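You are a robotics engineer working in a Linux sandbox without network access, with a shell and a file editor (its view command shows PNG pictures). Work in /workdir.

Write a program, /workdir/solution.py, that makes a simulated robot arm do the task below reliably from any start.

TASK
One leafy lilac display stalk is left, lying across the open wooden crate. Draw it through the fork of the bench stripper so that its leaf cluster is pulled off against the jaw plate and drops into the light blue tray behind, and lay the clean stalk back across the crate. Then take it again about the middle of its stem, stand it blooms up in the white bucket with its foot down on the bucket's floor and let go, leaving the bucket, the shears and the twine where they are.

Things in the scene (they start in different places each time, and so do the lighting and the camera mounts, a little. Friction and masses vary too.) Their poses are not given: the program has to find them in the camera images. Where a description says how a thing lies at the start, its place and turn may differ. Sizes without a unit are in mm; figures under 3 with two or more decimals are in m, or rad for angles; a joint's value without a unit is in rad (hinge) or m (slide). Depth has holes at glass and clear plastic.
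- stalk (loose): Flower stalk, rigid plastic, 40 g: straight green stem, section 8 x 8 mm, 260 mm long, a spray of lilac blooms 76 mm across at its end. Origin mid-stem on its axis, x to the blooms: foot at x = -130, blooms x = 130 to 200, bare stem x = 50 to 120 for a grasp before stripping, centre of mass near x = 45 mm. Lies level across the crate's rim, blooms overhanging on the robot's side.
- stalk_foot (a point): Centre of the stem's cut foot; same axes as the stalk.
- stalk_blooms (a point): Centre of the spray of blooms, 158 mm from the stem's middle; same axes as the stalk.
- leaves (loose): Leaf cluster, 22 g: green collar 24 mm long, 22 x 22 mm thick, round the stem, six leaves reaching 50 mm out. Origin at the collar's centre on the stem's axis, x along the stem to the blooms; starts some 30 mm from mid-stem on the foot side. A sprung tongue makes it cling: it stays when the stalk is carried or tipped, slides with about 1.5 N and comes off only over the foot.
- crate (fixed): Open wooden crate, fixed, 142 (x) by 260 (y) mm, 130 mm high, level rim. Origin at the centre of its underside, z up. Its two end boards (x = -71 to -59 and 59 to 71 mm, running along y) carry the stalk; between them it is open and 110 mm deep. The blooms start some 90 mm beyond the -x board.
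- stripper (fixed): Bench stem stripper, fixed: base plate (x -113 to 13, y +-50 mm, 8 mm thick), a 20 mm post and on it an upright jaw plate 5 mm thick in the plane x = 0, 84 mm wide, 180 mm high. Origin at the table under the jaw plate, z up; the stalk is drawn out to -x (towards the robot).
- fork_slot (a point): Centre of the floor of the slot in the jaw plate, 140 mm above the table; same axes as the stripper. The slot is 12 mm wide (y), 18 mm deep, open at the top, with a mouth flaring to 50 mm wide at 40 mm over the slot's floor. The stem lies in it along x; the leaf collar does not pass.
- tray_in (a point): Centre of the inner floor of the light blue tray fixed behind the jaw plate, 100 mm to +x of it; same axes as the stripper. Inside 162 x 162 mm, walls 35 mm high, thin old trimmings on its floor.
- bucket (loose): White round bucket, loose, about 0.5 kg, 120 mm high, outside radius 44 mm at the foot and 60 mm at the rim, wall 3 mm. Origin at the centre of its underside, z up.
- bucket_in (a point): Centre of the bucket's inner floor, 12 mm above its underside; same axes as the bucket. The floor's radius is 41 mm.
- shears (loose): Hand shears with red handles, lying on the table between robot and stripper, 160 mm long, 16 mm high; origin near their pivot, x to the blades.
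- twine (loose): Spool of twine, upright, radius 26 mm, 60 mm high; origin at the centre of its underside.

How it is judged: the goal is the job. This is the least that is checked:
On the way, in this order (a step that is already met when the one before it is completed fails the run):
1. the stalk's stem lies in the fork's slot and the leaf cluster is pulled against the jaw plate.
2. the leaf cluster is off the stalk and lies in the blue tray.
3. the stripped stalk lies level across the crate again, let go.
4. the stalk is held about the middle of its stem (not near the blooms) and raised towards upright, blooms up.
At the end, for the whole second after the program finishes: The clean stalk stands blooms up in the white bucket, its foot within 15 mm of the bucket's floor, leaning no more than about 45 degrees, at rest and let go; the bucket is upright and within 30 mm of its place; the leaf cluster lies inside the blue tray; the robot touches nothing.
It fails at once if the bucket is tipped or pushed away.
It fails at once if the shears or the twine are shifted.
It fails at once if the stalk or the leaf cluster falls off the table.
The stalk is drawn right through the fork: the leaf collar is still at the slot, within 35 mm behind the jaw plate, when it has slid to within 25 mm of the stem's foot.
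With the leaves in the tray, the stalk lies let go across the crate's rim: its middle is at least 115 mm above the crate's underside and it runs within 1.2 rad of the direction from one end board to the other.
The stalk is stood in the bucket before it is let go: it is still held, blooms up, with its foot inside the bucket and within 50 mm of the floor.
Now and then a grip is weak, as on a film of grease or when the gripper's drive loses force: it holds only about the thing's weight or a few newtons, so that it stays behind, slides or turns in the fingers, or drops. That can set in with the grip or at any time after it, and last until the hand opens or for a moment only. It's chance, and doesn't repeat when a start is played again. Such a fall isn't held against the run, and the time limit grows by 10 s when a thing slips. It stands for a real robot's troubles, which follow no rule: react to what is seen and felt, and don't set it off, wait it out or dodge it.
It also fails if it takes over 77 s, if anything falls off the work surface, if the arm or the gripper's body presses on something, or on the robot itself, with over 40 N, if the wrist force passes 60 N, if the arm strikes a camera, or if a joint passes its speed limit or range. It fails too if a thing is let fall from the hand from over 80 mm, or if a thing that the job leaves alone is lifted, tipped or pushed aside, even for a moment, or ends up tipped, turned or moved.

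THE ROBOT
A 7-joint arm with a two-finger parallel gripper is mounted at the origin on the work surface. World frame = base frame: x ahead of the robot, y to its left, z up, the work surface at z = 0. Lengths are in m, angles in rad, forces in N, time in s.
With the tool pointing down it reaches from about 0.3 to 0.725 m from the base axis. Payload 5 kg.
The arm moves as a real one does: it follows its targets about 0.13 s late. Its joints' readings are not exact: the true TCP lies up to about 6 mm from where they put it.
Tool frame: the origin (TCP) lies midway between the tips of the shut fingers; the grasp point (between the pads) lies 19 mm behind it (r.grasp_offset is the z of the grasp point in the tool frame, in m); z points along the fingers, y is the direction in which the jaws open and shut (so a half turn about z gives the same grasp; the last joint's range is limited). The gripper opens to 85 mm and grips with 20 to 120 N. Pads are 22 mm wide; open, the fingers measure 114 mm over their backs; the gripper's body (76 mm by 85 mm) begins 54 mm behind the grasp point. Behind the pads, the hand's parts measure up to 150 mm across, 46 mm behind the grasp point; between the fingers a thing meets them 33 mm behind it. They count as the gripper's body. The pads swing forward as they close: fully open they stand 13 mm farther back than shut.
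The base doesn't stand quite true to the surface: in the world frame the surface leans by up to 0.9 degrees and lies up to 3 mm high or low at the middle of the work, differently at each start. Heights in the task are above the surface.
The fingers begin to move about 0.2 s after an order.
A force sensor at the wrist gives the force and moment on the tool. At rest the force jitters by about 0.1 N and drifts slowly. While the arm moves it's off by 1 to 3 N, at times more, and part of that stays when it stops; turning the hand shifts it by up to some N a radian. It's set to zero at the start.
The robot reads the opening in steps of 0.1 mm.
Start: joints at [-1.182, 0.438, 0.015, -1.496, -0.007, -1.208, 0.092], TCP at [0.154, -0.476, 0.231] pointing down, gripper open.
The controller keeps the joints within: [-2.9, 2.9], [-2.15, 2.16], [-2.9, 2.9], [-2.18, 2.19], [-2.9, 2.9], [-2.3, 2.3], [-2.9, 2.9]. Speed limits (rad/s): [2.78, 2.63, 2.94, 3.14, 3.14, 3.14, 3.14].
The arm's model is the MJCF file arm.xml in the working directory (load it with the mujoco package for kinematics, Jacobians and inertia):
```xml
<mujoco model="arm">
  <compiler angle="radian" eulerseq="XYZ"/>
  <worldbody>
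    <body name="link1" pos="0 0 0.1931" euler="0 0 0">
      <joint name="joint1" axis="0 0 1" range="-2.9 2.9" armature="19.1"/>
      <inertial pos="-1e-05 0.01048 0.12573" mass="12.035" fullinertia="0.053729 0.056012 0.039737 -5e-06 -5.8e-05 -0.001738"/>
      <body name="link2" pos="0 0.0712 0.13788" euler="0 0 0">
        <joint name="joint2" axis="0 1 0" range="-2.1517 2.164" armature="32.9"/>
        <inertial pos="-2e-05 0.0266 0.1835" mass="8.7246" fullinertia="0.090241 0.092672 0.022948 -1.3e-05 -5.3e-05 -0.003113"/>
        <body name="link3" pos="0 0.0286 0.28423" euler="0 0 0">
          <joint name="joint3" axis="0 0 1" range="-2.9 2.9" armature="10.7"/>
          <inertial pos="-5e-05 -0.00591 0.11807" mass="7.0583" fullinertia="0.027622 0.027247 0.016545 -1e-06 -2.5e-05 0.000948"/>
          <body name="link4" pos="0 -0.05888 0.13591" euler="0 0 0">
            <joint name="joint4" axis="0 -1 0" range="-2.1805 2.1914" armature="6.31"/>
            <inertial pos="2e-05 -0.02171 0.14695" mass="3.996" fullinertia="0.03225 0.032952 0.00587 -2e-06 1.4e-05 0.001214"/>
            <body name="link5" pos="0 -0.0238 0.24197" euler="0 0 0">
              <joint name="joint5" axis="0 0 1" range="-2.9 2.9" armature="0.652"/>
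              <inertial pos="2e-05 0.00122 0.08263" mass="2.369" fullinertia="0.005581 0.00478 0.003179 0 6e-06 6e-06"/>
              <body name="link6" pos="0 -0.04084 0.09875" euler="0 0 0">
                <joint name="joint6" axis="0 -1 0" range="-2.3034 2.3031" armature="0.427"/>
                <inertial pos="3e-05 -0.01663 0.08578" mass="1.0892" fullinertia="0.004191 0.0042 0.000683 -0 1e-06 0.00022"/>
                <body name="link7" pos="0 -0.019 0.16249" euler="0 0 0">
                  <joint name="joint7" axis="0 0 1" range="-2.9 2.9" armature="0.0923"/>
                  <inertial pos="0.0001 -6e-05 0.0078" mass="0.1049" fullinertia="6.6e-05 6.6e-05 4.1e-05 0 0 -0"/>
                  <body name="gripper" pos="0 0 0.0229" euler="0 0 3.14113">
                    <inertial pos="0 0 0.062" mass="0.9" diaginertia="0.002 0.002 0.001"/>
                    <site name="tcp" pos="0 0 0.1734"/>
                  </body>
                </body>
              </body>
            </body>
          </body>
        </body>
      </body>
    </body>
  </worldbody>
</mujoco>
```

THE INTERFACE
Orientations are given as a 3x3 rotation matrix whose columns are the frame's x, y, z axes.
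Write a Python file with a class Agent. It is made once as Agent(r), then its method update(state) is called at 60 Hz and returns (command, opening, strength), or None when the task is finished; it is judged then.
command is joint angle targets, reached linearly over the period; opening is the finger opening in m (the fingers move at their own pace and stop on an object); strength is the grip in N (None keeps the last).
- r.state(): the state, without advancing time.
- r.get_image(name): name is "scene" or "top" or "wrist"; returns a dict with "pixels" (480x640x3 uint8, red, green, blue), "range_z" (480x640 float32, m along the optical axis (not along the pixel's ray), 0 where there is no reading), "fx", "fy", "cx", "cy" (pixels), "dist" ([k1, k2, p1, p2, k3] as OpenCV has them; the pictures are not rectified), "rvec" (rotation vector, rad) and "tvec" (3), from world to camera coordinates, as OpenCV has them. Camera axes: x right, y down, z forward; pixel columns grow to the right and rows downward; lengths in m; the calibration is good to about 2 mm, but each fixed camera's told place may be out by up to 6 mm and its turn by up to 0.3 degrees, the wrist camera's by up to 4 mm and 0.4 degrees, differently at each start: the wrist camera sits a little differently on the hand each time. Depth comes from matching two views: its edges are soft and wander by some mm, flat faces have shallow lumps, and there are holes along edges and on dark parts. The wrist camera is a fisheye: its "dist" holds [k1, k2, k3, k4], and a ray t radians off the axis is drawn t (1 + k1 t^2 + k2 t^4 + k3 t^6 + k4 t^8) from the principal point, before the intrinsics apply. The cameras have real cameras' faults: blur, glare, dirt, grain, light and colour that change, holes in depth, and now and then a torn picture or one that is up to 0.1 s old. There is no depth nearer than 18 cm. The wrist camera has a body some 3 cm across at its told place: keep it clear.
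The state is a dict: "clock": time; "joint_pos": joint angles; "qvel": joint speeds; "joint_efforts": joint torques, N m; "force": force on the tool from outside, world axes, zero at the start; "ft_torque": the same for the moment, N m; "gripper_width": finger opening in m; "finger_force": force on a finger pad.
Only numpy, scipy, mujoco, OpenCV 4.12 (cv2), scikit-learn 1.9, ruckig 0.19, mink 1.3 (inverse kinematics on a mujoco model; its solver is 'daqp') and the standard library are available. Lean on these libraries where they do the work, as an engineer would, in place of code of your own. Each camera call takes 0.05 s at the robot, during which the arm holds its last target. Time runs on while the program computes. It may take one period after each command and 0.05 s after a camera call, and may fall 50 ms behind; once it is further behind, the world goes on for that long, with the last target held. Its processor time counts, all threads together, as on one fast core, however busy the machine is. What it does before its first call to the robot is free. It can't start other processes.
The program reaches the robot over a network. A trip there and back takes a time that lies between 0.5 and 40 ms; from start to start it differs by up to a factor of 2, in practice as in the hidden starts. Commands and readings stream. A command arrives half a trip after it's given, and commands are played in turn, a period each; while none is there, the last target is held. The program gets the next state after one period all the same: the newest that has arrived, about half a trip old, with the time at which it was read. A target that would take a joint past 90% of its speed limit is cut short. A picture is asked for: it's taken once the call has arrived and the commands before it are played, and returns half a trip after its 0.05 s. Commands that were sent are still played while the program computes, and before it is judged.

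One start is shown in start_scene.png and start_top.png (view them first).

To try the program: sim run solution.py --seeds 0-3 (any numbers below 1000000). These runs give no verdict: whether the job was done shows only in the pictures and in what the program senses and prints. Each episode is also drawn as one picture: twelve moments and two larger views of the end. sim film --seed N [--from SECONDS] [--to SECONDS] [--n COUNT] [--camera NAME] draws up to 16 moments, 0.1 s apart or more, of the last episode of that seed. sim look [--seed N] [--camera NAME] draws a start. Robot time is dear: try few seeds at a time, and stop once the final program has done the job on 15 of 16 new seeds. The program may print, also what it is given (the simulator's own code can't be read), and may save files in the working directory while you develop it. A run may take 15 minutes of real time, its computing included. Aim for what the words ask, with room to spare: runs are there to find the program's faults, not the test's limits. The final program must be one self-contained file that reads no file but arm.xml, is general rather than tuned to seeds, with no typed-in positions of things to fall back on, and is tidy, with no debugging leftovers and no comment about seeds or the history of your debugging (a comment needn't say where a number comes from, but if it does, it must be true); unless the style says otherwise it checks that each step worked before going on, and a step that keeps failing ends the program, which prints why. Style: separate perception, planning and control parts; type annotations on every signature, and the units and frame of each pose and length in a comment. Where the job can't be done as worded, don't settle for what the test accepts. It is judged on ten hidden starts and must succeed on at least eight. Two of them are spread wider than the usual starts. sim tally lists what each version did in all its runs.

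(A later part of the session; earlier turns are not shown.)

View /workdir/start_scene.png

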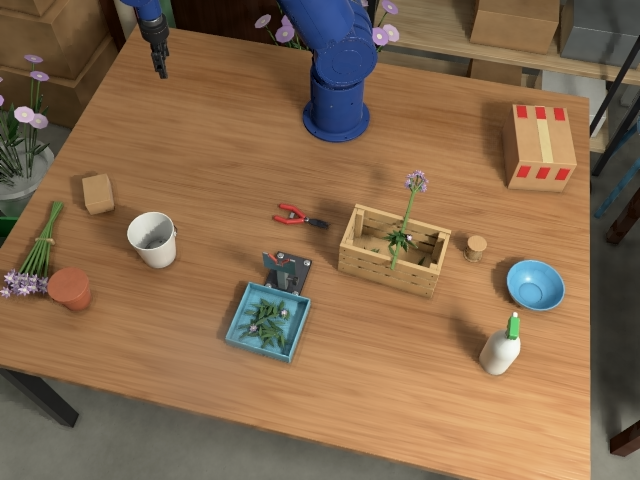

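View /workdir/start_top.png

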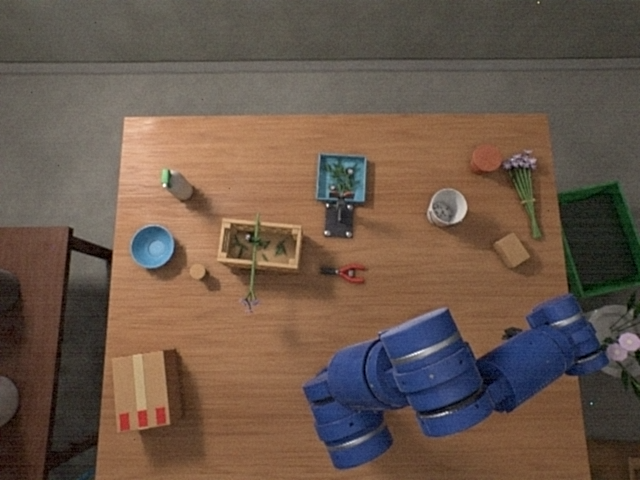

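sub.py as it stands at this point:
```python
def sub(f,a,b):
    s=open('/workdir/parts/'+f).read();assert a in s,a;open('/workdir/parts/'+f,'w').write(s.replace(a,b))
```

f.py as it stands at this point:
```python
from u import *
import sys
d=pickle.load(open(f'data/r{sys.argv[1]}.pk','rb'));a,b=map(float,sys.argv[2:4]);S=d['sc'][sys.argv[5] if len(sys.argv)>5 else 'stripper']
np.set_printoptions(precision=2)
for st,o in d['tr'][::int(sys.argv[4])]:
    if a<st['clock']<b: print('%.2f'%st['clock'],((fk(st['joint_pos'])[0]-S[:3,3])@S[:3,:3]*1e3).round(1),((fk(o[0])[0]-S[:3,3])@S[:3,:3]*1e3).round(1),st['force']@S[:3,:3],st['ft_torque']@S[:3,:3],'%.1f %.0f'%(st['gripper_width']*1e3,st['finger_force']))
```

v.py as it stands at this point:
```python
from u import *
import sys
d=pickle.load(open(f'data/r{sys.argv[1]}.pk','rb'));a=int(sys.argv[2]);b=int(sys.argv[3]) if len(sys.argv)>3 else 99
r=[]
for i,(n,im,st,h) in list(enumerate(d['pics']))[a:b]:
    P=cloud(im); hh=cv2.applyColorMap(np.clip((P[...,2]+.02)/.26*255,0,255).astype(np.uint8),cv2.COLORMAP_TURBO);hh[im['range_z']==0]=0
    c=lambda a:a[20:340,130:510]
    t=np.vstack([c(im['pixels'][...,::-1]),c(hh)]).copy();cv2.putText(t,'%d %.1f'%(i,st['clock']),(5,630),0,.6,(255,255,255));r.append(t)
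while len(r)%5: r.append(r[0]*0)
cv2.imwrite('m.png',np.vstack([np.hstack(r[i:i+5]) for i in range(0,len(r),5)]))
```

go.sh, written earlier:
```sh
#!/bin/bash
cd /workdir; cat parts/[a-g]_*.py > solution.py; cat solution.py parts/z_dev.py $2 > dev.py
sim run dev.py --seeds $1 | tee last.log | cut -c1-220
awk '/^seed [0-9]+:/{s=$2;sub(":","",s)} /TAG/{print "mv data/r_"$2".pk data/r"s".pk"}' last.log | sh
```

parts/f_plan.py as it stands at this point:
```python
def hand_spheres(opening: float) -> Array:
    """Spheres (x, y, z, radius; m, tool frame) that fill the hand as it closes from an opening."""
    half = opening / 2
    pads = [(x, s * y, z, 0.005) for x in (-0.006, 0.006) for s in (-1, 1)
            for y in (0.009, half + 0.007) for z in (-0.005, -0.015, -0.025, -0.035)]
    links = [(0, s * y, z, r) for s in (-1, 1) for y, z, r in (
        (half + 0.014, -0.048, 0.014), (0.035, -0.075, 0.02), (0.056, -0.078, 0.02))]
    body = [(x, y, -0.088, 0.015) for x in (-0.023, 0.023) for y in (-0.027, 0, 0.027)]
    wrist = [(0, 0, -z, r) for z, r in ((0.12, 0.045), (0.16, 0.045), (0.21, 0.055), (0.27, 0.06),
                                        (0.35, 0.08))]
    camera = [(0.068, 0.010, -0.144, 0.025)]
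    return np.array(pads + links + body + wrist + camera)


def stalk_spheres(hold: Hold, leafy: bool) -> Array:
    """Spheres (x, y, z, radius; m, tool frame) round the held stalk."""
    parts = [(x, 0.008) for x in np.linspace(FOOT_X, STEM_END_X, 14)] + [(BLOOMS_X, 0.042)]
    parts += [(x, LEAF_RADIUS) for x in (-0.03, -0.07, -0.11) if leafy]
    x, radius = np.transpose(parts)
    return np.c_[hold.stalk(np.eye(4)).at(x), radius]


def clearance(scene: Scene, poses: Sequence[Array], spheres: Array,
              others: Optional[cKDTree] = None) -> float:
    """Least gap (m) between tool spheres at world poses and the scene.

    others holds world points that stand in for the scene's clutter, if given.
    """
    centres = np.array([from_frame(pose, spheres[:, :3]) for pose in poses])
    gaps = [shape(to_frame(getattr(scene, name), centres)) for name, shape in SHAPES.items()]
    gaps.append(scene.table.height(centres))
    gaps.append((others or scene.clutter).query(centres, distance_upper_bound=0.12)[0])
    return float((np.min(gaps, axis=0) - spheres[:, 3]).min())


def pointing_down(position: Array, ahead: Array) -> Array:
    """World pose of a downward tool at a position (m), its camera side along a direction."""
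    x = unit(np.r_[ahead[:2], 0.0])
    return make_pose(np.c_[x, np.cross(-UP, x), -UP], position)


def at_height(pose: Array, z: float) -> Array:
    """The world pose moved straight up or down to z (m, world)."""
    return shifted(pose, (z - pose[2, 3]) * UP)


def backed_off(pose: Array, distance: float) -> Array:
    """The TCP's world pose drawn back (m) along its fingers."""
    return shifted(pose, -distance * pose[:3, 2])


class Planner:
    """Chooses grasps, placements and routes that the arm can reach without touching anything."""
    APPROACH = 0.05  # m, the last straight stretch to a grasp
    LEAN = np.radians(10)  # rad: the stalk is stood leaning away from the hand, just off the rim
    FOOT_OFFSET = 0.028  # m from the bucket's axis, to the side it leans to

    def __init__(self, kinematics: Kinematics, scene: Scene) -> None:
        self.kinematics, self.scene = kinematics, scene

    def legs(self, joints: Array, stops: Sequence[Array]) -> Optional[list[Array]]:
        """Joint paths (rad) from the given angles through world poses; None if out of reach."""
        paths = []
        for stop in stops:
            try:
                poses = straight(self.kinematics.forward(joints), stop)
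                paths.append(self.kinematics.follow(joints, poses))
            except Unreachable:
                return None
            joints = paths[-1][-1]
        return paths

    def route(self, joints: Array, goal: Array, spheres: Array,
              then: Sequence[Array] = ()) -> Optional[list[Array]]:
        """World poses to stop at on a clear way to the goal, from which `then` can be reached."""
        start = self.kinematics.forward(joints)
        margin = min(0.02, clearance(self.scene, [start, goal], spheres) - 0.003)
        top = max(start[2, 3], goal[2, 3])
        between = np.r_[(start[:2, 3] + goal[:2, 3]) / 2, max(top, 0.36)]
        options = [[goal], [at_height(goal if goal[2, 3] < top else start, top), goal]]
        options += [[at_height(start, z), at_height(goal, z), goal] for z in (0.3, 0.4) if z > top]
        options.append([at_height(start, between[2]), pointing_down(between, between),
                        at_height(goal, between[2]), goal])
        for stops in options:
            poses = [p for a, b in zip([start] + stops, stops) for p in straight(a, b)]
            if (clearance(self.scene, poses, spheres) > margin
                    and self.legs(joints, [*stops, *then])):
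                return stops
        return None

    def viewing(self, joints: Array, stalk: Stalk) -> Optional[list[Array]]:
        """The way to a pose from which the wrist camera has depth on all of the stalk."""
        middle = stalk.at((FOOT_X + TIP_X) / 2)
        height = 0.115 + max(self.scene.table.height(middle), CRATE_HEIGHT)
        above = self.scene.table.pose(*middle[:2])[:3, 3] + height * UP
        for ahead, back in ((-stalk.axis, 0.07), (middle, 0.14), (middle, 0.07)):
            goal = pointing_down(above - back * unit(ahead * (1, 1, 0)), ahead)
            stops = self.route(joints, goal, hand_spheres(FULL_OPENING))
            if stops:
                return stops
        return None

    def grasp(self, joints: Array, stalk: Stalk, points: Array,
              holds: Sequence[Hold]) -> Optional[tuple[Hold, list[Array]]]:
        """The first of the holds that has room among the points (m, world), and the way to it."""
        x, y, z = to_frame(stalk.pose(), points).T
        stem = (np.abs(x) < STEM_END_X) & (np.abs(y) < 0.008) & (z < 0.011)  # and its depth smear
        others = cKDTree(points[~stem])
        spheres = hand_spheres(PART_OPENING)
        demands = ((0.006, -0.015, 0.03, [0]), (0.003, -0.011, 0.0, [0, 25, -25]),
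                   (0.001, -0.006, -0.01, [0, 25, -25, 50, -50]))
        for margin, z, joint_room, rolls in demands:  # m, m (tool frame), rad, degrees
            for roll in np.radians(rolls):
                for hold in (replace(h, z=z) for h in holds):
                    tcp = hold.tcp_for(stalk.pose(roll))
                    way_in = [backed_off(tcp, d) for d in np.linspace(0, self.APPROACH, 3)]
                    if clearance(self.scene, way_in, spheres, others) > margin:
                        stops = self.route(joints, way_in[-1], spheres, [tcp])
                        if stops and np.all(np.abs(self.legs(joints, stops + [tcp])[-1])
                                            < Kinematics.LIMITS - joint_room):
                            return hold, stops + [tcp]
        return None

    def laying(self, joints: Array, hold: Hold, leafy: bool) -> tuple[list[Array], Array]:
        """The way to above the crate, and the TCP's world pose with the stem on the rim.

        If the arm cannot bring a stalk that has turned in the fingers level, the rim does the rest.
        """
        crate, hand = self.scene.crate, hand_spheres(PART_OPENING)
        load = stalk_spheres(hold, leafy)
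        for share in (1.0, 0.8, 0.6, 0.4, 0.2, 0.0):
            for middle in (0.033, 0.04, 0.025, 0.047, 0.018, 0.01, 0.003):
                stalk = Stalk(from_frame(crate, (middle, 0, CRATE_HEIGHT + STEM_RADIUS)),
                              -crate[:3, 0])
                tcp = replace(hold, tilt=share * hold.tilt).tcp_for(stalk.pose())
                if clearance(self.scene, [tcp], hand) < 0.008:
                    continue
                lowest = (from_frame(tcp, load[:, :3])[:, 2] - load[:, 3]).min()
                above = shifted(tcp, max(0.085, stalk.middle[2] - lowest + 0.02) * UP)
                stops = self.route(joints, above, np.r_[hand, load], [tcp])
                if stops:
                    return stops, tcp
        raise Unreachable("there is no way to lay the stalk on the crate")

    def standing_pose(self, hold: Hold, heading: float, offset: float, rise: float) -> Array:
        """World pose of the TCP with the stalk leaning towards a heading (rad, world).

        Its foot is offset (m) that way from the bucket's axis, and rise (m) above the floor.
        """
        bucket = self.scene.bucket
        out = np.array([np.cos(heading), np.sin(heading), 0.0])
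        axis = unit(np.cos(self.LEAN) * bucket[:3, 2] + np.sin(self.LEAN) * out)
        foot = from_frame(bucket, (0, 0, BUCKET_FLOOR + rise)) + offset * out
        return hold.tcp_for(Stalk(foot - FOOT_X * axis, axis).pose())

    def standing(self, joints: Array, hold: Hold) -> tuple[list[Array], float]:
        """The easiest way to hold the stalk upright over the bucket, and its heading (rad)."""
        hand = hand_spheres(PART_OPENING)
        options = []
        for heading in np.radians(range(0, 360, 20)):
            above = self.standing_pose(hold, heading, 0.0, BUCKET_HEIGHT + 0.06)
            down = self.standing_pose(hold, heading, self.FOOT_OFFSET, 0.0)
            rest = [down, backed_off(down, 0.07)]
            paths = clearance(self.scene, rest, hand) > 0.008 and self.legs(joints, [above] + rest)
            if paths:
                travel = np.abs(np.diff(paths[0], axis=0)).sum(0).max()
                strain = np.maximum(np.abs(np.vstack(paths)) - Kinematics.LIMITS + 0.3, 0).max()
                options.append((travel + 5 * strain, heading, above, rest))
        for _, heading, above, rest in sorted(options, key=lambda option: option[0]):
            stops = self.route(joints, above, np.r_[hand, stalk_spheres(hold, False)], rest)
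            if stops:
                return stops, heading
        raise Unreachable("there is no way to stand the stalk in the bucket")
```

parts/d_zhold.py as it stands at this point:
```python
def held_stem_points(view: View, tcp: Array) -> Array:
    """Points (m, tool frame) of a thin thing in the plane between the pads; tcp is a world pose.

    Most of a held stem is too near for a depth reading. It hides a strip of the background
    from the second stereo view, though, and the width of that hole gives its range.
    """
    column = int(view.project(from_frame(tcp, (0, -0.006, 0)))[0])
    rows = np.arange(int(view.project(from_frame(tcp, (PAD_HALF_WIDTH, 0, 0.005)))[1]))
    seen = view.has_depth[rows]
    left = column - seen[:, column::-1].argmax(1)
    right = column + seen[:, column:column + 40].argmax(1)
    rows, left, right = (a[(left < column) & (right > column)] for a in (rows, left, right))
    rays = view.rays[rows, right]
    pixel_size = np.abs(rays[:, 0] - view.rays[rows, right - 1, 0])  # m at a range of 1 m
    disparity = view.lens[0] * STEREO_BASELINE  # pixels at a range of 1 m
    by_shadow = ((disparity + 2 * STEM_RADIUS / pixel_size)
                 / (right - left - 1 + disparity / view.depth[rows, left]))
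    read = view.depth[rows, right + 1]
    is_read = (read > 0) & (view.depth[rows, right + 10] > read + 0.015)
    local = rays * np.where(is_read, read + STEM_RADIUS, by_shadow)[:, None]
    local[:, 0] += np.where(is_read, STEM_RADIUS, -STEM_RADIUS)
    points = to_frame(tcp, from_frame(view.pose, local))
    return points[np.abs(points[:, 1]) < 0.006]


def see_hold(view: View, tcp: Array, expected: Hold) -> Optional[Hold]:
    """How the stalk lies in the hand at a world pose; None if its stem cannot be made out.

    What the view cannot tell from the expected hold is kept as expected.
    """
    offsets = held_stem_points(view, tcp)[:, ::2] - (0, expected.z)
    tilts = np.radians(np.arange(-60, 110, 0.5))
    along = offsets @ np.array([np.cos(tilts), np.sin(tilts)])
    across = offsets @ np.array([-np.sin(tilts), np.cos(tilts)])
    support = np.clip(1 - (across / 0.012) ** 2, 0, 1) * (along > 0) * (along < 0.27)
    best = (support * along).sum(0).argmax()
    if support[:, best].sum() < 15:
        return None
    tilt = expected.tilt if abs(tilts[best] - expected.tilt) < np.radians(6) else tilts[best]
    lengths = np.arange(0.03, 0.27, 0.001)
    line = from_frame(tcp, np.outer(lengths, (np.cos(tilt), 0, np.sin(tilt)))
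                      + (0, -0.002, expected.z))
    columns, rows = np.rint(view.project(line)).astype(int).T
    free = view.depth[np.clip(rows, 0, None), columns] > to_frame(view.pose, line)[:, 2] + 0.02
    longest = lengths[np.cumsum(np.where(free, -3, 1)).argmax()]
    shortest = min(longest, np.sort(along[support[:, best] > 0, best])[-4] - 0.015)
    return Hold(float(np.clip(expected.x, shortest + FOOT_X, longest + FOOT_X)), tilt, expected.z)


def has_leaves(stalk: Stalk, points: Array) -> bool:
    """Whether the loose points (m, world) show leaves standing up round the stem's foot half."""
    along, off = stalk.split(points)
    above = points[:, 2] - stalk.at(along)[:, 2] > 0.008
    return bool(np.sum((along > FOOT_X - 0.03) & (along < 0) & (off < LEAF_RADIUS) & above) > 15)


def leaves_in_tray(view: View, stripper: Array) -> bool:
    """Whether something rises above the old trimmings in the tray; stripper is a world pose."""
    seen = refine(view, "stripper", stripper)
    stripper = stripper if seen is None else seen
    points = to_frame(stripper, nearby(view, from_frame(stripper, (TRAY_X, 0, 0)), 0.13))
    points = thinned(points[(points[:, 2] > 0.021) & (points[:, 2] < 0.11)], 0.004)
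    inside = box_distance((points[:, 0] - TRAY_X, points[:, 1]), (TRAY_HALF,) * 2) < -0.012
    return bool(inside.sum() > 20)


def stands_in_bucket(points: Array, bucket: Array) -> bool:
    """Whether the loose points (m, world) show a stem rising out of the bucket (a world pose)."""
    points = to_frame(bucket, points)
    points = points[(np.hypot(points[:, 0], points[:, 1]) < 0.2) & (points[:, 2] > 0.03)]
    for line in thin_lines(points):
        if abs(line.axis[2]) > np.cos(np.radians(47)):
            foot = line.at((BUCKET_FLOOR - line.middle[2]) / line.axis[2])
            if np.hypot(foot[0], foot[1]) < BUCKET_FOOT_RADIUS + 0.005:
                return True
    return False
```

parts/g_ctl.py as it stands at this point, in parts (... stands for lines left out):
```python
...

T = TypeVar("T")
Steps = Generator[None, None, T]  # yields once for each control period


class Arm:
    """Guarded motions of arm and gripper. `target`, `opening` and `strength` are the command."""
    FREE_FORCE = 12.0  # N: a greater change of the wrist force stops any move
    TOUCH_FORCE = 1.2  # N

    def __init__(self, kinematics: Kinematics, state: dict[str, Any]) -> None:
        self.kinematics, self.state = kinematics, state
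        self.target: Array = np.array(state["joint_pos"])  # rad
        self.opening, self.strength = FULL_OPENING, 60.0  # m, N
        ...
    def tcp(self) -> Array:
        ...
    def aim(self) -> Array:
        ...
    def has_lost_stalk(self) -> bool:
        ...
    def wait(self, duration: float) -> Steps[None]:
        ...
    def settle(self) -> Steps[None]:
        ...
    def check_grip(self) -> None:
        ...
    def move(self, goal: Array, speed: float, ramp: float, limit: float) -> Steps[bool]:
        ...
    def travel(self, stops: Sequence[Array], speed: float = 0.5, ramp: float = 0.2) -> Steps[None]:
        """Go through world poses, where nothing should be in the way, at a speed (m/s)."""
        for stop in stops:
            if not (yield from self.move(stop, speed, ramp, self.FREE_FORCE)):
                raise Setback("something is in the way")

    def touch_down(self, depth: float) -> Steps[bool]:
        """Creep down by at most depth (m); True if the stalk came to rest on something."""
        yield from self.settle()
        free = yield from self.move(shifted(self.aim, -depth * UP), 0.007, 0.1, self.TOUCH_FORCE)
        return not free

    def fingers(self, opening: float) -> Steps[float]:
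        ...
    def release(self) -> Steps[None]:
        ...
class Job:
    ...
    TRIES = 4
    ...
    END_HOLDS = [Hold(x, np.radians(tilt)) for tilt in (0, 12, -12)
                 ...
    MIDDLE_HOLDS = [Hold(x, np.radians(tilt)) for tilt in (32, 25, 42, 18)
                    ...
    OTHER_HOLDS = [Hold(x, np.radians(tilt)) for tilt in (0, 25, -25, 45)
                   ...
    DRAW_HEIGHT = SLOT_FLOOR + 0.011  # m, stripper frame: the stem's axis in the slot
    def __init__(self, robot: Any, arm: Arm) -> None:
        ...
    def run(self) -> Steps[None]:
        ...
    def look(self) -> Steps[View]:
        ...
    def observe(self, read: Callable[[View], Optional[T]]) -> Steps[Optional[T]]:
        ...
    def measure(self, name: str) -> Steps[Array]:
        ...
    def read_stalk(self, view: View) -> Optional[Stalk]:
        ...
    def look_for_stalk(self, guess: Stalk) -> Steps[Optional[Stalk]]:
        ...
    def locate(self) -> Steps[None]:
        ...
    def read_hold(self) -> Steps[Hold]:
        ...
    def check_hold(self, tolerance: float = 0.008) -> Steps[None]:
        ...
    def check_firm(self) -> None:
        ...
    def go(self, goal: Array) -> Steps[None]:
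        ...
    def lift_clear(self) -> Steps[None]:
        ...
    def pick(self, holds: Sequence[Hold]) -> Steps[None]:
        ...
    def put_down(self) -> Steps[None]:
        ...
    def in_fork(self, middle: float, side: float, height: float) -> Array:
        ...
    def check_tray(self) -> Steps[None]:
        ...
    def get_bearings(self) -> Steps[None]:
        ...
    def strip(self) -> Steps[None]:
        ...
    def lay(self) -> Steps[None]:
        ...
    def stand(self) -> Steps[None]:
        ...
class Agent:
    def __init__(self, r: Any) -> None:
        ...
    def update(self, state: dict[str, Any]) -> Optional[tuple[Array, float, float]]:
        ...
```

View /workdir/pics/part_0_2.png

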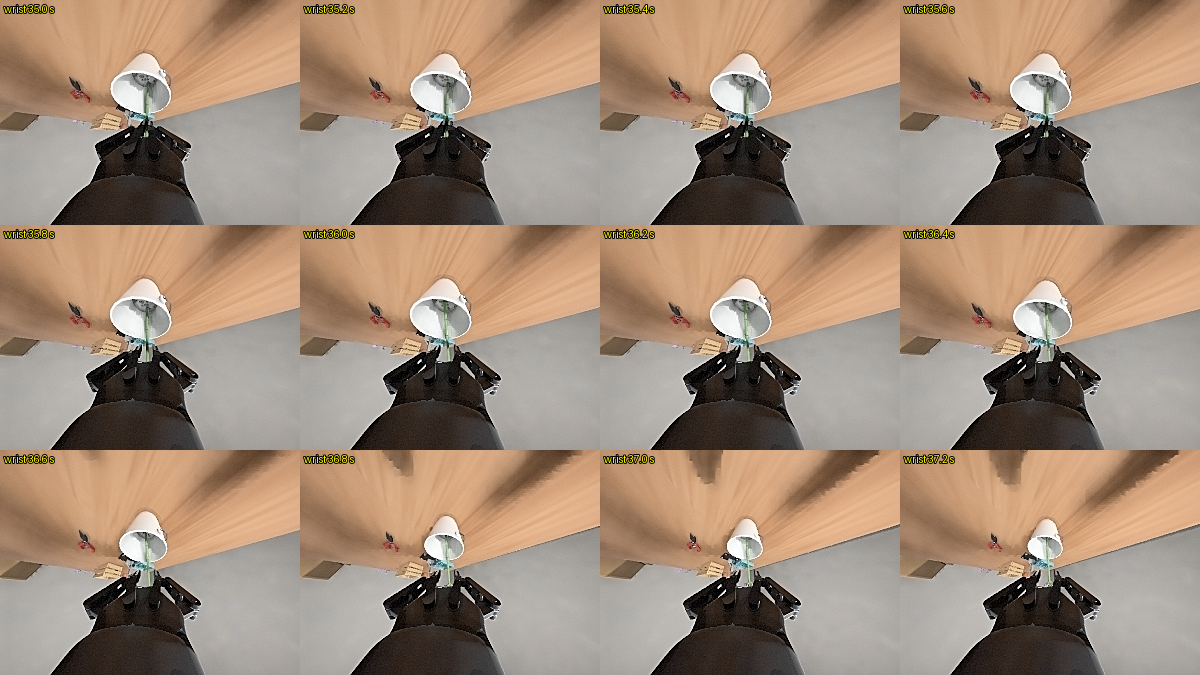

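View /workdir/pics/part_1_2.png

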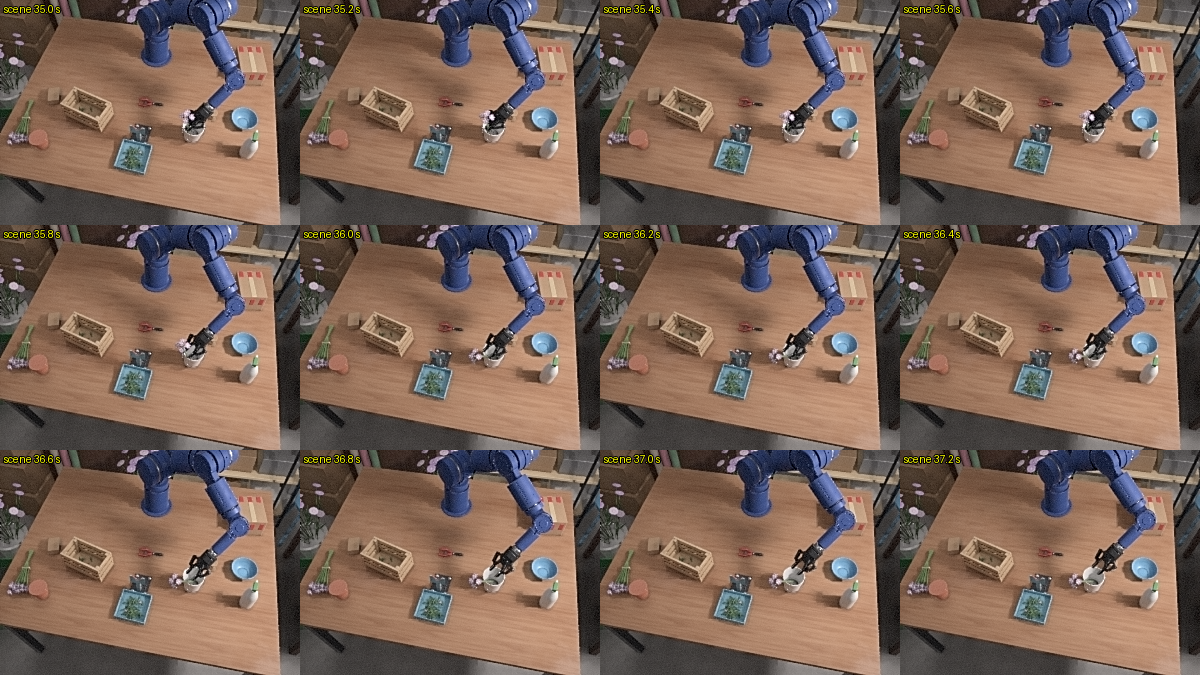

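```bash
cd /workdir; cat > b.py <<'E'
import mujoco,numpy as np
def model(mu):
    w=''
    for i in range(20):
        a=2*np.pi*i/20
        w+=f'<body euler="0 0 {a}"><geom type="box" size=".0015 .0095 .0605" pos=".0505 0 .06" euler="0 .1326 0"/></body>'
    return mujoco.MjModel.from_xml_string(f'''<mujoco><compiler angle="radian"/><option timestep=".001" cone="elliptic" impratio="10"/><default><geom friction="{mu}" solref=".005 1"/></default><worldbody><geom type="plane" size="1 1 1"/><geom type="cylinder" size=".044 .006" pos="0 0 .006"/>{w}
<body><freejoint/><inertial pos="0 0 .175" mass=".04" diaginertia="3.7e-4 3.7e-4 5e-6"/><geom type="box" size=".004 .004 .13" pos="0 0 .13"/></body></worldbody></mujoco>''')
rng=np.random.default_rng(0)
for off,lean in ((28,10),(28,12.5),(33,9),(33,10.2),(36,8),(20,16),(0,0.5),(0,24),(-15,28),(-32,26),(-32,32),(-25,33)):
    o=[]
    for mu in(.2,.3,.45,.6,.8,1.):
        m=model(mu);r=[]
        for k in range(3):
            d=mujoco.MjData(m);l=np.radians(lean);d.qpos[:]=[off/1e3,rng.normal()*.002,.012+.004*np.sin(l),np.cos(l/2),0,np.sin(l/2),0]
            mujoco.mj_step(m,d,2500);r.append((np.degrees(np.arccos(d.xmat[-1][8])),d.qpos[2]*1e3-12))
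        o.append('%3.0f-%3.0f/%2.0f'%(min(r)[0],*max(r)))
    print(off,lean,'\t',' | '.join(o))
E
python3 b.py
```

```text
28 10 	  41- 41/ 3 |  41- 41/ 3 |  41- 41/ 3 |  17- 17/ 1 |  15- 15/ 1 |  13- 13/ 1
28 12.5 	  41- 41/ 3 |  41- 41/ 3 |  15- 15/ 1 |  14- 14/ 1 |  13- 13/ 1 |  13- 13/ 1
33 9 	  41- 41/ 3 |  41- 41/ 3 |  12- 12/ 1 |  11- 11/ 1 |  11- 11/ 1 |  11- 11/ 1
33 10.2 	  41- 41/ 3 |  41- 41/ 3 |  11- 11/ 1 |  11- 11/ 1 |  11- 11/ 1 |  11- 11/ 1
36 8 	  41- 41/ 3 |  41- 41/ 3 |  10- 10/ 1 |   9-  9/ 1 |   9-  9/ 1 |   9-  9/ 1
20 16 	  41- 41/ 3 |  41- 41/ 3 |  41- 41/ 3 |  41- 42/ 5 |  19- 19/ 1 |  17- 17/ 1
0 0.5 	   0-  0/-0 |   0-  0/-0 |   0-  0/-0 |   0-  0/-0 |   0-  0/-0 |   0-  0/-0
0 24 	  41- 41/ 3 |  41- 41/ 3 |  41- 41/ 3 |  41- 41/ 3 |  41- 42/ 4 |  42- 42/ 5
-15 28 	  41- 41/ 3 |  41- 41/ 3 |  44- 44/13 |  45- 45/15 |  46- 46/17 |  46- 46/18
-32 26 	  41- 41/ 3 |  41- 41/ 3 |  44- 44/11 |  44- 44/11 |  44- 44/11 |  44- 44/12
-32 32 	  41- 41/ 3 |  41- 41/ 3 |  43- 43/10 |  43- 44/10 |  44- 44/11 |  44- 44/11
-25 33 	  41- 41/ 3 |  41- 41/ 3 |  44- 44/11 |  44- 44/12 |  44- 44/13 |  45- 45/14
```

```bash
cd /workdir; python3 - <<'E'
from sub import sub
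sub('f_plan.py','FOOT_OFFSET = 0.028','FOOT_OFFSET = 0.030')
sub('d_zhold.py','BUCKET_FOOT_RADIUS + 0.005','BUCKET_FOOT_RADIUS + 0.012')
E
cat > fault_base.py <<'E'
_SEED={t:i for i,t in enumerate('00751395 00996364 01087918 00767856 00421942 01133228 00534426 00370798'.split())}
_mv=Arm.move;_G['starts']=[]
def _mv2(s,*a):
    if s.hold: _G['starts'].append(s.state['clock'])
    return (yield from _mv(s,*a))
Arm.move=_mv2
def fault(s,st,o):
    n,delay,dur,w=FAULTS[_SEED['%08.0f'%(abs(s.pics[1][1]['tvec'][0])*1e7)]]
    if len(_G['starts'])>n and not _G.get('over'):
        t=st['clock']-_G['starts'][n]-delay
        if t>dur or (t>0 and o[1]>0): _G['over']=1
        elif t>0:
            if not _G.get('on'): _G['on']=1;print(_t(),'FAULT',n,dur,w)
            return o[0],w,20
    return o
E
(cat fault_base.py; echo "FAULTS={0:(1,.4,.6,.014),1:(4,.5,99,.0079),2:(12,.1,99,.0079),3:(12,.9,.6,.014)}") > fault.py; ./go.sh 0-3 fault.py
```

```text
seed 0: ran (46.02 s, 0.68 s of it while the program computed)
  peaks (forces smoothed over 0.04 s; joint_speed as a share of its limit): {'wrist_N': 12.27, 'joint_speed': 0.51}
  printed:
    4.9 find_stalk [ 0.5777 -0.1924  0.139 ] [-0.9693  0.2459 -0.008 ]
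    8.8 FAULT 1 0.6 0.014
    9.8 see_hold (70 0) None
    9.8 s, stripping the stalk: the stalk slipped out of the fingers; trying again
    11.1 find_stalk [0.6509 0.0067 0.0393] [-0.8749  0.4842  0.0066]
    25.0 leaves_in_tray True 43 [ 0.1097 -0.0263  0.0234]
    29.4 touch True 3.2
    31.6 find_stalk [ 0.626  -0.2272  0.1379] [-0.9426  0.3339 -0.0046]
    41.5 touch True 3.9
    44.6 stands_in_bucket True ['lean 40 foot 42']
    Done: the clean stalk stands in the bucket
    TAG 00751395 side [2.75  3.    3.25  2.75  3.125 3.    3.   ]
seed 1: ran (38.98 s, 0.84 s of it while the program computed)
  peaks (forces smoothed over 0.04 s; joint_speed as a share of its limit): {'wrist_N': 7.25, 'joint_speed': 0.45}
  printed:
    4.5 find_stalk [0.5125 0.2995 0.1388] [-0.9628 -0.2701  0.0096]
    11.7 FAULT 4 99 0.0079
    16.3 see_hold (70 0) (63 0)
    17.6 leaves_in_tray True 42 [0.1073 0.006  0.024 ]
    21.5 touch True 4.7
    23.7 find_stalk [0.5902 0.3088 0.1377] [-0.9496 -0.3133  0.0058]
    34.4 touch True 8.3
    37.5 stands_in_bucket True ['lean 40 foot 43', 'lean 66 foot 154']
    Done: the clean stalk stands in the bucket
    TAG 00996364 side [-1.125 -1.25  -1.125 -1.    -0.875 -0.875]
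seed 2: ran (39.77 s, 0.62 s of it while the program computed)
  peaks (forces smoothed over 0.04 s; joint_speed as a share of its limit): {'wrist_N': 15.01, 'joint_speed': 0.46}
  printed:
    4.7 find_stalk [ 0.5348 -0.2993  0.1336] [-0.953   0.3029 -0.0103]
    18.2 leaves_in_tray True 47 [0.1337 0.0009 0.0239]
    22.5 touch True 3.4
    24.7 find_stalk [ 0.5931 -0.3207  0.1331] [-0.9573  0.2889 -0.0077]
    28.8 FAULT 12 99 0.0079
    35.3 touch True 7.8
    38.4 stands_in_bucket True ['lean 41 foot 45']
    Done: the clean stalk stands in the bucket
    TAG 01087918 side [2.25  2.    2.5   2.5   2.    2.125]
seed 3: ran (39.73 s, 0.62 s of it while the program computed)
  peaks (forces smoothed over 0.04 s; joint_speed as a share of its limit): {'wrist_N': 12.46, 'joint_speed': 0.54}
  printed:
    4.7 find_stalk [0.4407 0.355  0.1363] [-0.999  -0.0417 -0.016 ]
    18.5 leaves_in_tray True 40 [0.1339 0.0038 0.0232]
    22.5 touch True 4.1
    24.7 find_stalk [0.5078 0.3651 0.1372] [-0.9978 -0.0647 -0.0141]
    28.8 FAULT 12 0.6 0.014
    29.1 see_hold (12 32) (12 60)
    29.3 see_hold (12 32) None
    29.3 s, standing the stalk in the bucket: the stalk has moved in the fingers; trying again
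    30.3 s, standing the stalk in the bucket: the stalk slipped out of the fingers; trying again
    31.8 find_stalk [0.5479 0.3882 0.1401] [-0.9955 -0.0512 -0.08  ]
    33.0 find_stalk [0.5471 0.3884 0.139 ] [-0.9959 -0.0487 -0.0768]
    37.6 s, standing the stalk in the bucket: something is in the way; trying again
    Stopped: standing the stalk in the bucket keeps failing: something is in the way
    TAG 00767856 side [1.5   1.375 1.25  1.25  1.5   1.25 ]
seed 0 drawn, picture: /workdir/pics/film_27_0.png
seed 1 drawn, picture: /workdir/pics/film_27_1.png
seed 2 drawn, picture: /workdir/pics/film_27_2.png
seed 3 drawn, picture: /workdir/pics/film_27_3.png
4 run
```

```bash
cd /workdir; sim film --seed 3 --from 32 --to 38.5 --n 12 --camera wrist; python3 f.py 3 35 39 5 crate; python3 f.py 2 29 30 20; python3 v.py 3 14; cp pics/$(ls -t pics | head -1) p.png
```

View /workdir/p.png

View /workdir/m.png

```text
picture: /workdir/pics/part_2_3.png
35.02 [ 14.1  24.3 190.9] [ 14.6  23.1 172.9] [-0.79  0.85 -0.57] [ 0.02  0.44 -0.01] 40.0 0
35.10 [ 16.   24.2 186.6] [ 16.3  22.8 168.9] [-1.21  0.19  0.17] [ 0.02  0.45 -0.01] 40.0 0
35.18 [ 17.6  24.  182.1] [ 18.2  22.7 166.2] [-1.67  0.03 -0.44] [ 0.04  0.49 -0.01] 40.0 0
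35.27 [ 19.2  23.3 177.8] [ 20.   22.8 164.9] [-1.13  0.41 -0.97] [ 0.03  0.51 -0.01] 40.0 0
35.35 [ 20.8  22.7 174.4] [ 21.1  23.  164.3] [-0.08  0.06 -0.46] [-0.    0.5  -0.02] 40.0 0
35.43 [ 21.9  23.3 171.9] [ 21.4  23.1 164.2] [-1.13  0.29 -0.87] [-0.    0.54 -0.01] 40.0 0
35.52 [ 22.6  24.  170.5] [ 21.4  23.1 164.2] [-1.33  0.39 -0.72] [ 0.    0.53 -0.01] 40.0 0
35.60 [ 22.7  24.8 170. ] [ 22.1  23.  163.5] [-1.18 -0.09 -0.28] [-0.    0.51 -0.01] 40.0 0
35.68 [ 22.5  25.2 169.2] [ 24.4  23.  161.3] [-0.57  0.15 -0.02] [0.  0.5 0. ] 40.0 0
35.77 [ 22.5  25.7 167.6] [ 28.2  22.9 157.5] [-1.3   0.26  0.09] [0.04 0.53 0.01] 40.0 0
35.85 [ 24.3  24.  164.8] [ 33.6  22.7 152.2] [-1.94  0.27 -0.52] [0.04 0.53 0.02] 40.0 0
35.93 [ 28.4  19.4 159.8] [ 39.5  22.6 146.4] [-1.58  0.73  0.43] [ 0.01  0.54 -0.03] 40.0 0
36.02 [ 33.4  17.3 153. ] [ 45.4  22.4 140.6] [-0.79  0.14 -0.22] [ 0.01  0.54 -0.03] 40.0 0
36.10 [ 39.4  17.1 146.8] [ 50.6  22.2 135.4] [-0.77  1.46 -0.14] [0.01 0.54 0.02] 40.0 0
36.18 [ 45.3  16.8 140.8] [ 54.3  22.1 131.8] [-0.66  1.27 -0.21] [ 0.02  0.53 -0.01] 40.0 0
36.27 [ 50.5  16.2 135.5] [ 56.4  22.1 129.7] [-0.4   0.14 -0.35] [ 0.02  0.51 -0.02] 40.0 0
36.35 [ 54.3  17.  131.5] [ 57.   22.1 129.2] [-0.68 -0.03 -0.47] [ 0.01  0.52 -0.  ] 40.0 0
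36.43 [ 56.4  18.6 129.3] [ 57.   22.1 129.1] [-1.27  0.01 -0.66] [ 0.02  0.53 -0.01] 40.0 0
36.52 [ 56.9  20.  128.8] [ 57.   22.1 129.1] [-1.05 -0.06 -0.51] [0.01 0.53 0.  ] 40.0 0
36.60 [ 56.9  20.8 128.9] [ 57.   22.1 129.1] [-1.2   0.15 -0.47] [ 0.01  0.53 -0.  ] 40.0 0
36.68 [ 56.9  21.  129. ] [ 57.   22.1 129.1] [-1.02  0.2  -0.5 ] [ 0.02  0.53 -0.04] 35.3 0
36.77 [ 57.1  21.2 129.1] [ 57.   22.1 129.1] [-0.9   0.11 -0.47] [ 0.    0.52 -0.  ] 23.0 0
36.85 [ 57.2  21.4 129.2] [ 57.   22.1 129.1] [-1.33 -0.5  -0.25] [-0.05  0.51 -0.09] 10.5 0
36.93 [ 57.1  21.6 129.2] [ 57.   22.1 129.1] [-3.83 -1.06  4.77] [-0.12  0.23 -0.15] 5.7 59
37.02 [ 57.   22.2 129.2] [ 57.   22.1 129.2] [-0.92 -1.2   4.39] [-0.2  -0.13 -0.17] 5.7 59
37.10 [ 57.   22.3 129.2] [ 57.   22.1 130.5] [-1.06 -1.16  3.92] [-0.18 -0.06 -0.16] 5.7 59
37.18 [ 57.   22.3 129.2] [ 57.1  22.2 135.4] [-1.1  -1.19  4.09] [-0.19 -0.05 -0.16] 5.7 59
37.27 [ 57.   21.8 129.1] [ 57.3  22.4 144.8] [-0.22  2.59  6.8 ] [ 0.33 -0.53  0.26] 5.7 59
37.35 [ 56.7  20.1 130.5] [ 57.4  22.6 155.4] [ 2.44  4.58 -6.09] [0.71 0.71 0.44] 5.6 59
37.43 [ 56.2  19.3 136.4] [ 57.2  22.3 142.5] [-5.87  2.08 -8.67] [0.55 2.08 0.29] 5.6 59
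37.52 [ 56.6  21.9 143.9] [ 57.1  22.2 134.1] [-0.39 -0.26  1.89] [-0.    0.45 -0.03] 5.6 60
37.60 [ 56.9  26.1 144. ] [ 57.   22.1 130. ] [-1.45 -0.14 -0.17] [0.02 0.55 0.02] 5.6 60
37.68 [ 56.   29.1 138.5] [ 57.   22.1 129.9] [-0.52  0.29 -0.56] [ 0.02  0.56 -0.  ] 5.6 60
37.77 [ 54.9  29.8 132.2] [ 57.1  22.1 132.4] [-0.53  0.83  1.3 ] [0.04 0.47 0.01] 5.6 60
37.85 [ 55.1  28.2 129.9] [ 57.2  22.3 139.1] [-1.74  0.26  1.9 ] [ 0.06  0.61 -0.01] 5.6 60
37.93 [ 56.1  25.6 130.6] [ 57.4  22.5 150.2] [-0.68  1.62  1.23] [0.12 0.53 0.02] 5.6 60
38.02 [ 56.6  21.3 133.7] [ 57.6  22.8 165.4] [-0.38  0.03 -0.36] [0.06 0.6  0.01] 5.6 60
38.10 [ 57.4  16.5 142.5] [ 57.9  23.1 182.6] [-9.31  1.38 -3.49] [0.22 1.96 0.05] 5.6 60
38.18 [ 58.3  13.2 157. ] [ 57.7  22.8 168.7] [-0.85 -1.46 -1.25] [-0.03  0.6  -0.07] 5.6 60
38.27 [ 59.9  17.6 172.1] [ 57.4  22.5 152.9] [-1.03  1.43  2.42] [0.09 0.4  0.06] 5.6 60
38.35 [ 60.7  23.4 173.5] [ 57.2  22.3 141. ] [-1.67  1.07  1.06] [0.04 0.45 0.02] 5.6 60
29.11 [ -70.6 -348.7  234.5] [ -71.6 -324.5  237.5] [-0.32  0.09 -0.91] [ 0.03  0.42 -0.05] 7.9 4
29.44 [ -71.  -285.5  245.8] [ -74.2 -219.6  252.8] [0.66 0.45 0.43] [ 0.04  0.3  -0.03] 7.9 4
29.77 [ -73.3 -158.7  264.7] [-77.2 -94.2 271. ] [-1.09  2.51 -0.42] [0.21 0.24 0.02] 7.9 4
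```

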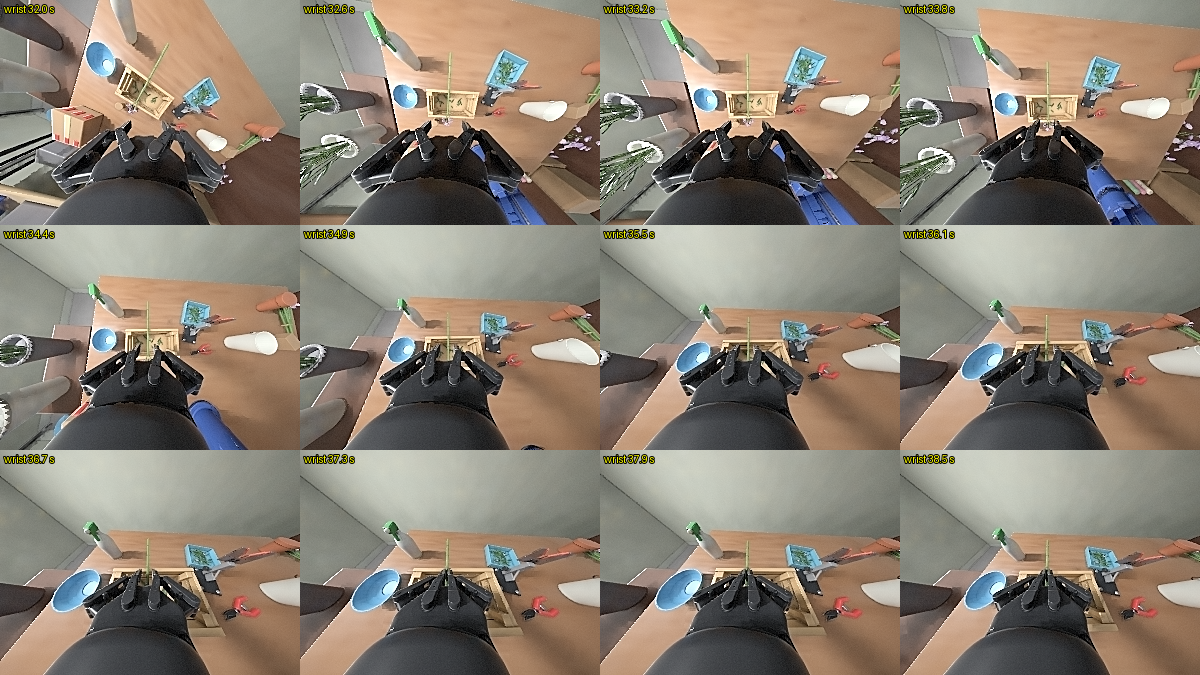

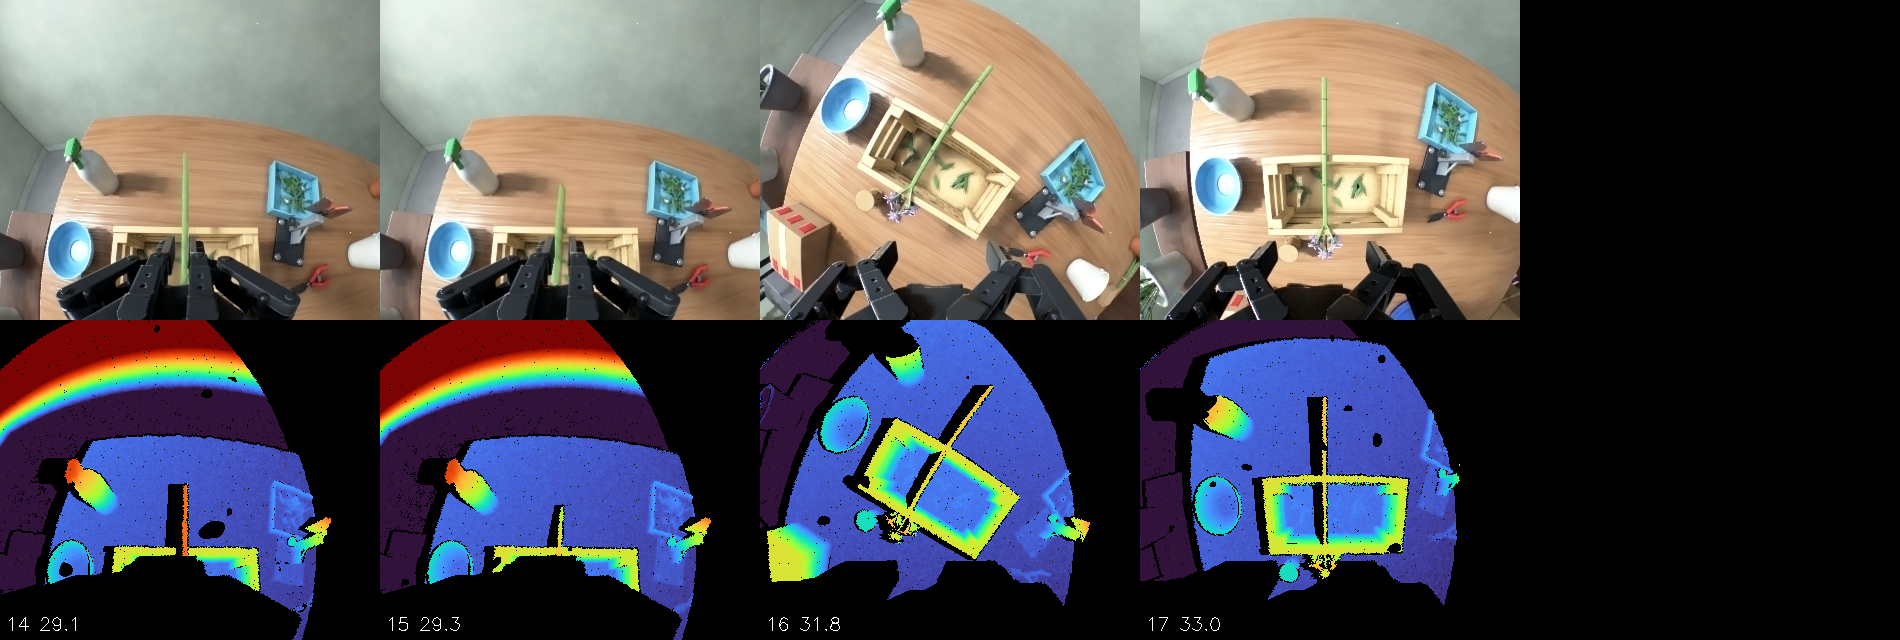

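```bash
cd /workdir; python3 - <<'E'
from sub import sub
sub('g_ctl.py','FREE_FORCE = 12.0','FREE_FORCE = 18.0')
sub('g_ctl.py','TRIES = 4','TRIES = 6')
sub('g_ctl.py','''                raise Setback("something is in the way")''','''                yield from self.settle()
                raise Setback("something is in the way")''')
E
(cat fault_base.py; echo "FAULTS={4:(1,.1,99,.00803),5:(5,.5,.6,.014),6:(12,.3,99,.00803),7:(13,.1,.6,.014)}") > fault.py; ./go.sh 4-7 fault.py
```

```text
seed 4: stopped at 63.23 s: the program stopped with an error, or used up its computing time (63.23 s, 0.67 s of it while the program computed)
  peaks (forces smoothed over 0.04 s; joint_speed as a share of its limit): {'wrist_N': 31.46, 'joint_speed': 0.55}
  printed:
    Traceback (most recent call last):
      File "/workdir/dev.py", line 1257, in update
        pickle.dump(dict(pics=s.pics,tr=s.tr,sc=sc and dict(crate=sc.crate,stripper=sc.stripper,bucket=sc.bucket,table=sc.table.abc)),open(f'data/r_{tag}.pk','wb'))
        ~~~~~~~~~~~^^^^^^^^^^^^^^^^^^^^^^^^^^^^^^^^^^^^^^^^^^^^^^^^^^^^^^^^^^^^^^^^^^^^^^^^^^^^^^^^^^^^^^^^^^^^^^^^^^^^^^^^^^^^^^^^^^^^^^^^^^^^^^^^^^^^^^^^^^^^^^^^^
    OSError: [Errno 27] File too large
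    4.7 find_stalk [ 0.59   -0.2318  0.138 ] [-0.9541  0.2993 -0.0023]
    8.3 FAULT 1 99 0.00803
    10.1 s, stripping the stalk: something is in the way; trying again
    10.2 see_hold (70 0) None
    10.3 see_hold (70 0) None
    14.2 see_hold (70 45) None
    14.4 see_hold (70 45) None
    14.6 s, stripping the stalk: the path runs through a singular posture; trying again
    15.6 see_hold (70 45) None
    15.8 see_hold (70 45) None
    16.7 see_hold (70 45) None
    16.9 see_hold (70 45) None
    21.2 touch False 11.8
    22.7 s, stripping the stalk: something is in the way; trying again
    27.5 find_stalk [0.6315 0.0388 0.0424] [ 0.9989 -0.0363  0.0285]
    28.9 find_stalk [0.6286 0.0409 0.0419] [-0.9991  0.0395 -0.0132]
    42.6 leaves_in_tray True 45 [0.1368 0.026  0.0237]
    46.8 touch True 2.3
    49.0 find_stalk [ 0.6478 -0.2753  0.1372] [-0.96    0.2799  0.0017]
    60.0 touch True 8.9
    63.1 stands_in_bucket True ['lean 41 foot 45']
    Done: the clean stalk stands in the bucket
    TAG 00421942 side [1.    0.5   1.125 1.    0.75  1.125 0.75  1.   ]
seed 5: stopped at 69.11 s: the program stopped with an error, or used up its computing time (69.11 s, 0.83 s of it while the program computed)
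  peaks (forces smoothed over 0.04 s; joint_speed as a share of its limit): {'wrist_N': 8.42, 'joint_speed': 0.45}
  printed:
    Traceback (most recent call last):
      File "/workdir/dev.py", line 1257, in update
        pickle.dump(dict(pics=s.pics,tr=s.tr,sc=sc and dict(crate=sc.crate,stripper=sc.stripper,bucket=sc.bucket,table=sc.table.abc)),open(f'data/r_{tag}.pk','wb'))
        ~~~~~~~~~~~^^^^^^^^^^^^^^^^^^^^^^^^^^^^^^^^^^^^^^^^^^^^^^^^^^^^^^^^^^^^^^^^^^^^^^^^^^^^^^^^^^^^^^^^^^^^^^^^^^^^^^^^^^^^^^^^^^^^^^^^^^^^^^^^^^^^^^^^^^^^^^^^^
    OSError: [Errno 27] File too large
    4.8 find_stalk [0.4909 0.3837 0.1376] [-0.986   0.1668  0.0056]
    14.1 FAULT 5 0.6 0.014
    15.6 s, stripping the stalk: the stalk slipped out of the fingers; trying again
    17.2 leaves_in_tray False 3 [ 0.0525 -0.044   0.0559]
    17.4 leaves_in_tray False 6 [ 0.0715 -0.0303  0.051 ]
    18.7 find_stalk [0.5792 0.0998 0.1084] [-0.8389  0.1729 -0.516 ]
    33.4 leaves_in_tray True 179 [ 0.0479 -0.0078  0.0294]
    37.3 touch True 3.1
    39.7 find_stalk [0.5522 0.365  0.1371] [-0.9883  0.1523  0.0012]
    46.8 see_hold (12 32) (12 26)
    47.0 see_hold (12 32) (12 26)
    47.0 s, standing the stalk in the bucket: the stalk has moved in the fingers; trying again
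    52.4 touch True 3.0
    55.0 find_stalk [0.5507 0.3632 0.137 ] [-0.9883  0.1522  0.0043]
    65.9 touch True 6.8
    69.0 stands_in_bucket True ['lean 40 foot 45']
    Done: the clean stalk stands in the bucket
    TAG 01133228 side [1.625 1.25  1.125 1.25  1.25  1.375 1.625 1.75 ]
seed 6: ran (59.24 s, 1.97 s of it while the program computed)
  peaks (forces smoothed over 0.04 s; joint_speed as a share of its limit): {'wrist_N': 44.69, 'joint_speed': 0.43}
  printed:
    5.0 find_stalk [ 0.5237 -0.3575  0.1426] [-0.9789  0.2046  0.0009]
    18.8 leaves_in_tray True 41 [0.1418 0.0023 0.0235]
    23.4 touch True 3.8
    25.7 find_stalk [ 0.5887 -0.336   0.1422] [-0.9961  0.0884  0.0008]
    29.9 FAULT 12 99 0.00803
    33.0 see_hold (12 32) None
    33.2 see_hold (12 32) None
    33.2 s, standing the stalk in the bucket: the stalk has moved in the fingers; trying again
    33.4 see_hold (12 -55) None
    33.6 see_hold (12 -55) None
    37.5 see_hold (12 -55) None
    37.7 see_hold (12 -55) None
    43.0 find_stalk [ 0.5956 -0.3026  0.1424] [-0.9984  0.0568  0.0038]
    54.6 touch True 11.2
    57.8 stands_in_bucket True ['lean 41 foot 44', 'lean 60 foot 135']
    Done: the clean stalk stands in the bucket
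    TAG 00534426 side [2.5   2.5   2.75  2.5   2.875 2.625 2.5  ]
seed 7: ran (60.08 s, 0.93 s of it while the program computed)
  peaks (forces smoothed over 0.04 s; joint_speed as a share of its limit): {'wrist_N': 41.61, 'joint_speed': 0.48}
  printed:
    4.7 find_stalk [0.5544 0.2511 0.1409] [-0.9694  0.2454 -0.0021]
    8.2 see_hold (70 0) (70 10)
    8.3 see_hold (70 0) (70 10)
    8.3 s, stripping the stalk: the stalk has moved in the fingers; trying again
    11.7 touch True -0.1
    14.1 find_stalk [0.6228 0.2528 0.147 ] [-0.9815  0.1839 -0.0542]
    27.6 leaves_in_tray True 50 [0.1409 0.0054 0.0237]
    29.5 FAULT 13 0.6 0.014
    32.7 find_stalk [0.655  0.2466 0.1421] [-0.9789  0.1873 -0.0814]
    36.9 s, standing the stalk in the bucket: something is in the way; trying again
    41.6 touch True 4.0
    44.5 find_stalk [0.6186 0.2488 0.1413] [-0.984   0.1782 -0.003 ]
    55.2 touch True 7.0
    58.5 stands_in_bucket True ['lean 41 foot 43', 'lean 1 foot 164', 'lean 90 foot 2424', 'lean 2 foot 198']
    Done: the clean stalk stands in the bucket
    TAG 00370798 side [0.375 0.125 0.125 0.5   0.5   0.375 0.25  0.125]
seed 4 drawn, picture: /workdir/pics/film_31_4.png
seed 5 drawn, picture: /workdir/pics/film_31_5.png
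seed 6 drawn, picture: /workdir/pics/film_31_6.png
seed 7 drawn, picture: /workdir/pics/film_31_7.png
4 run
```

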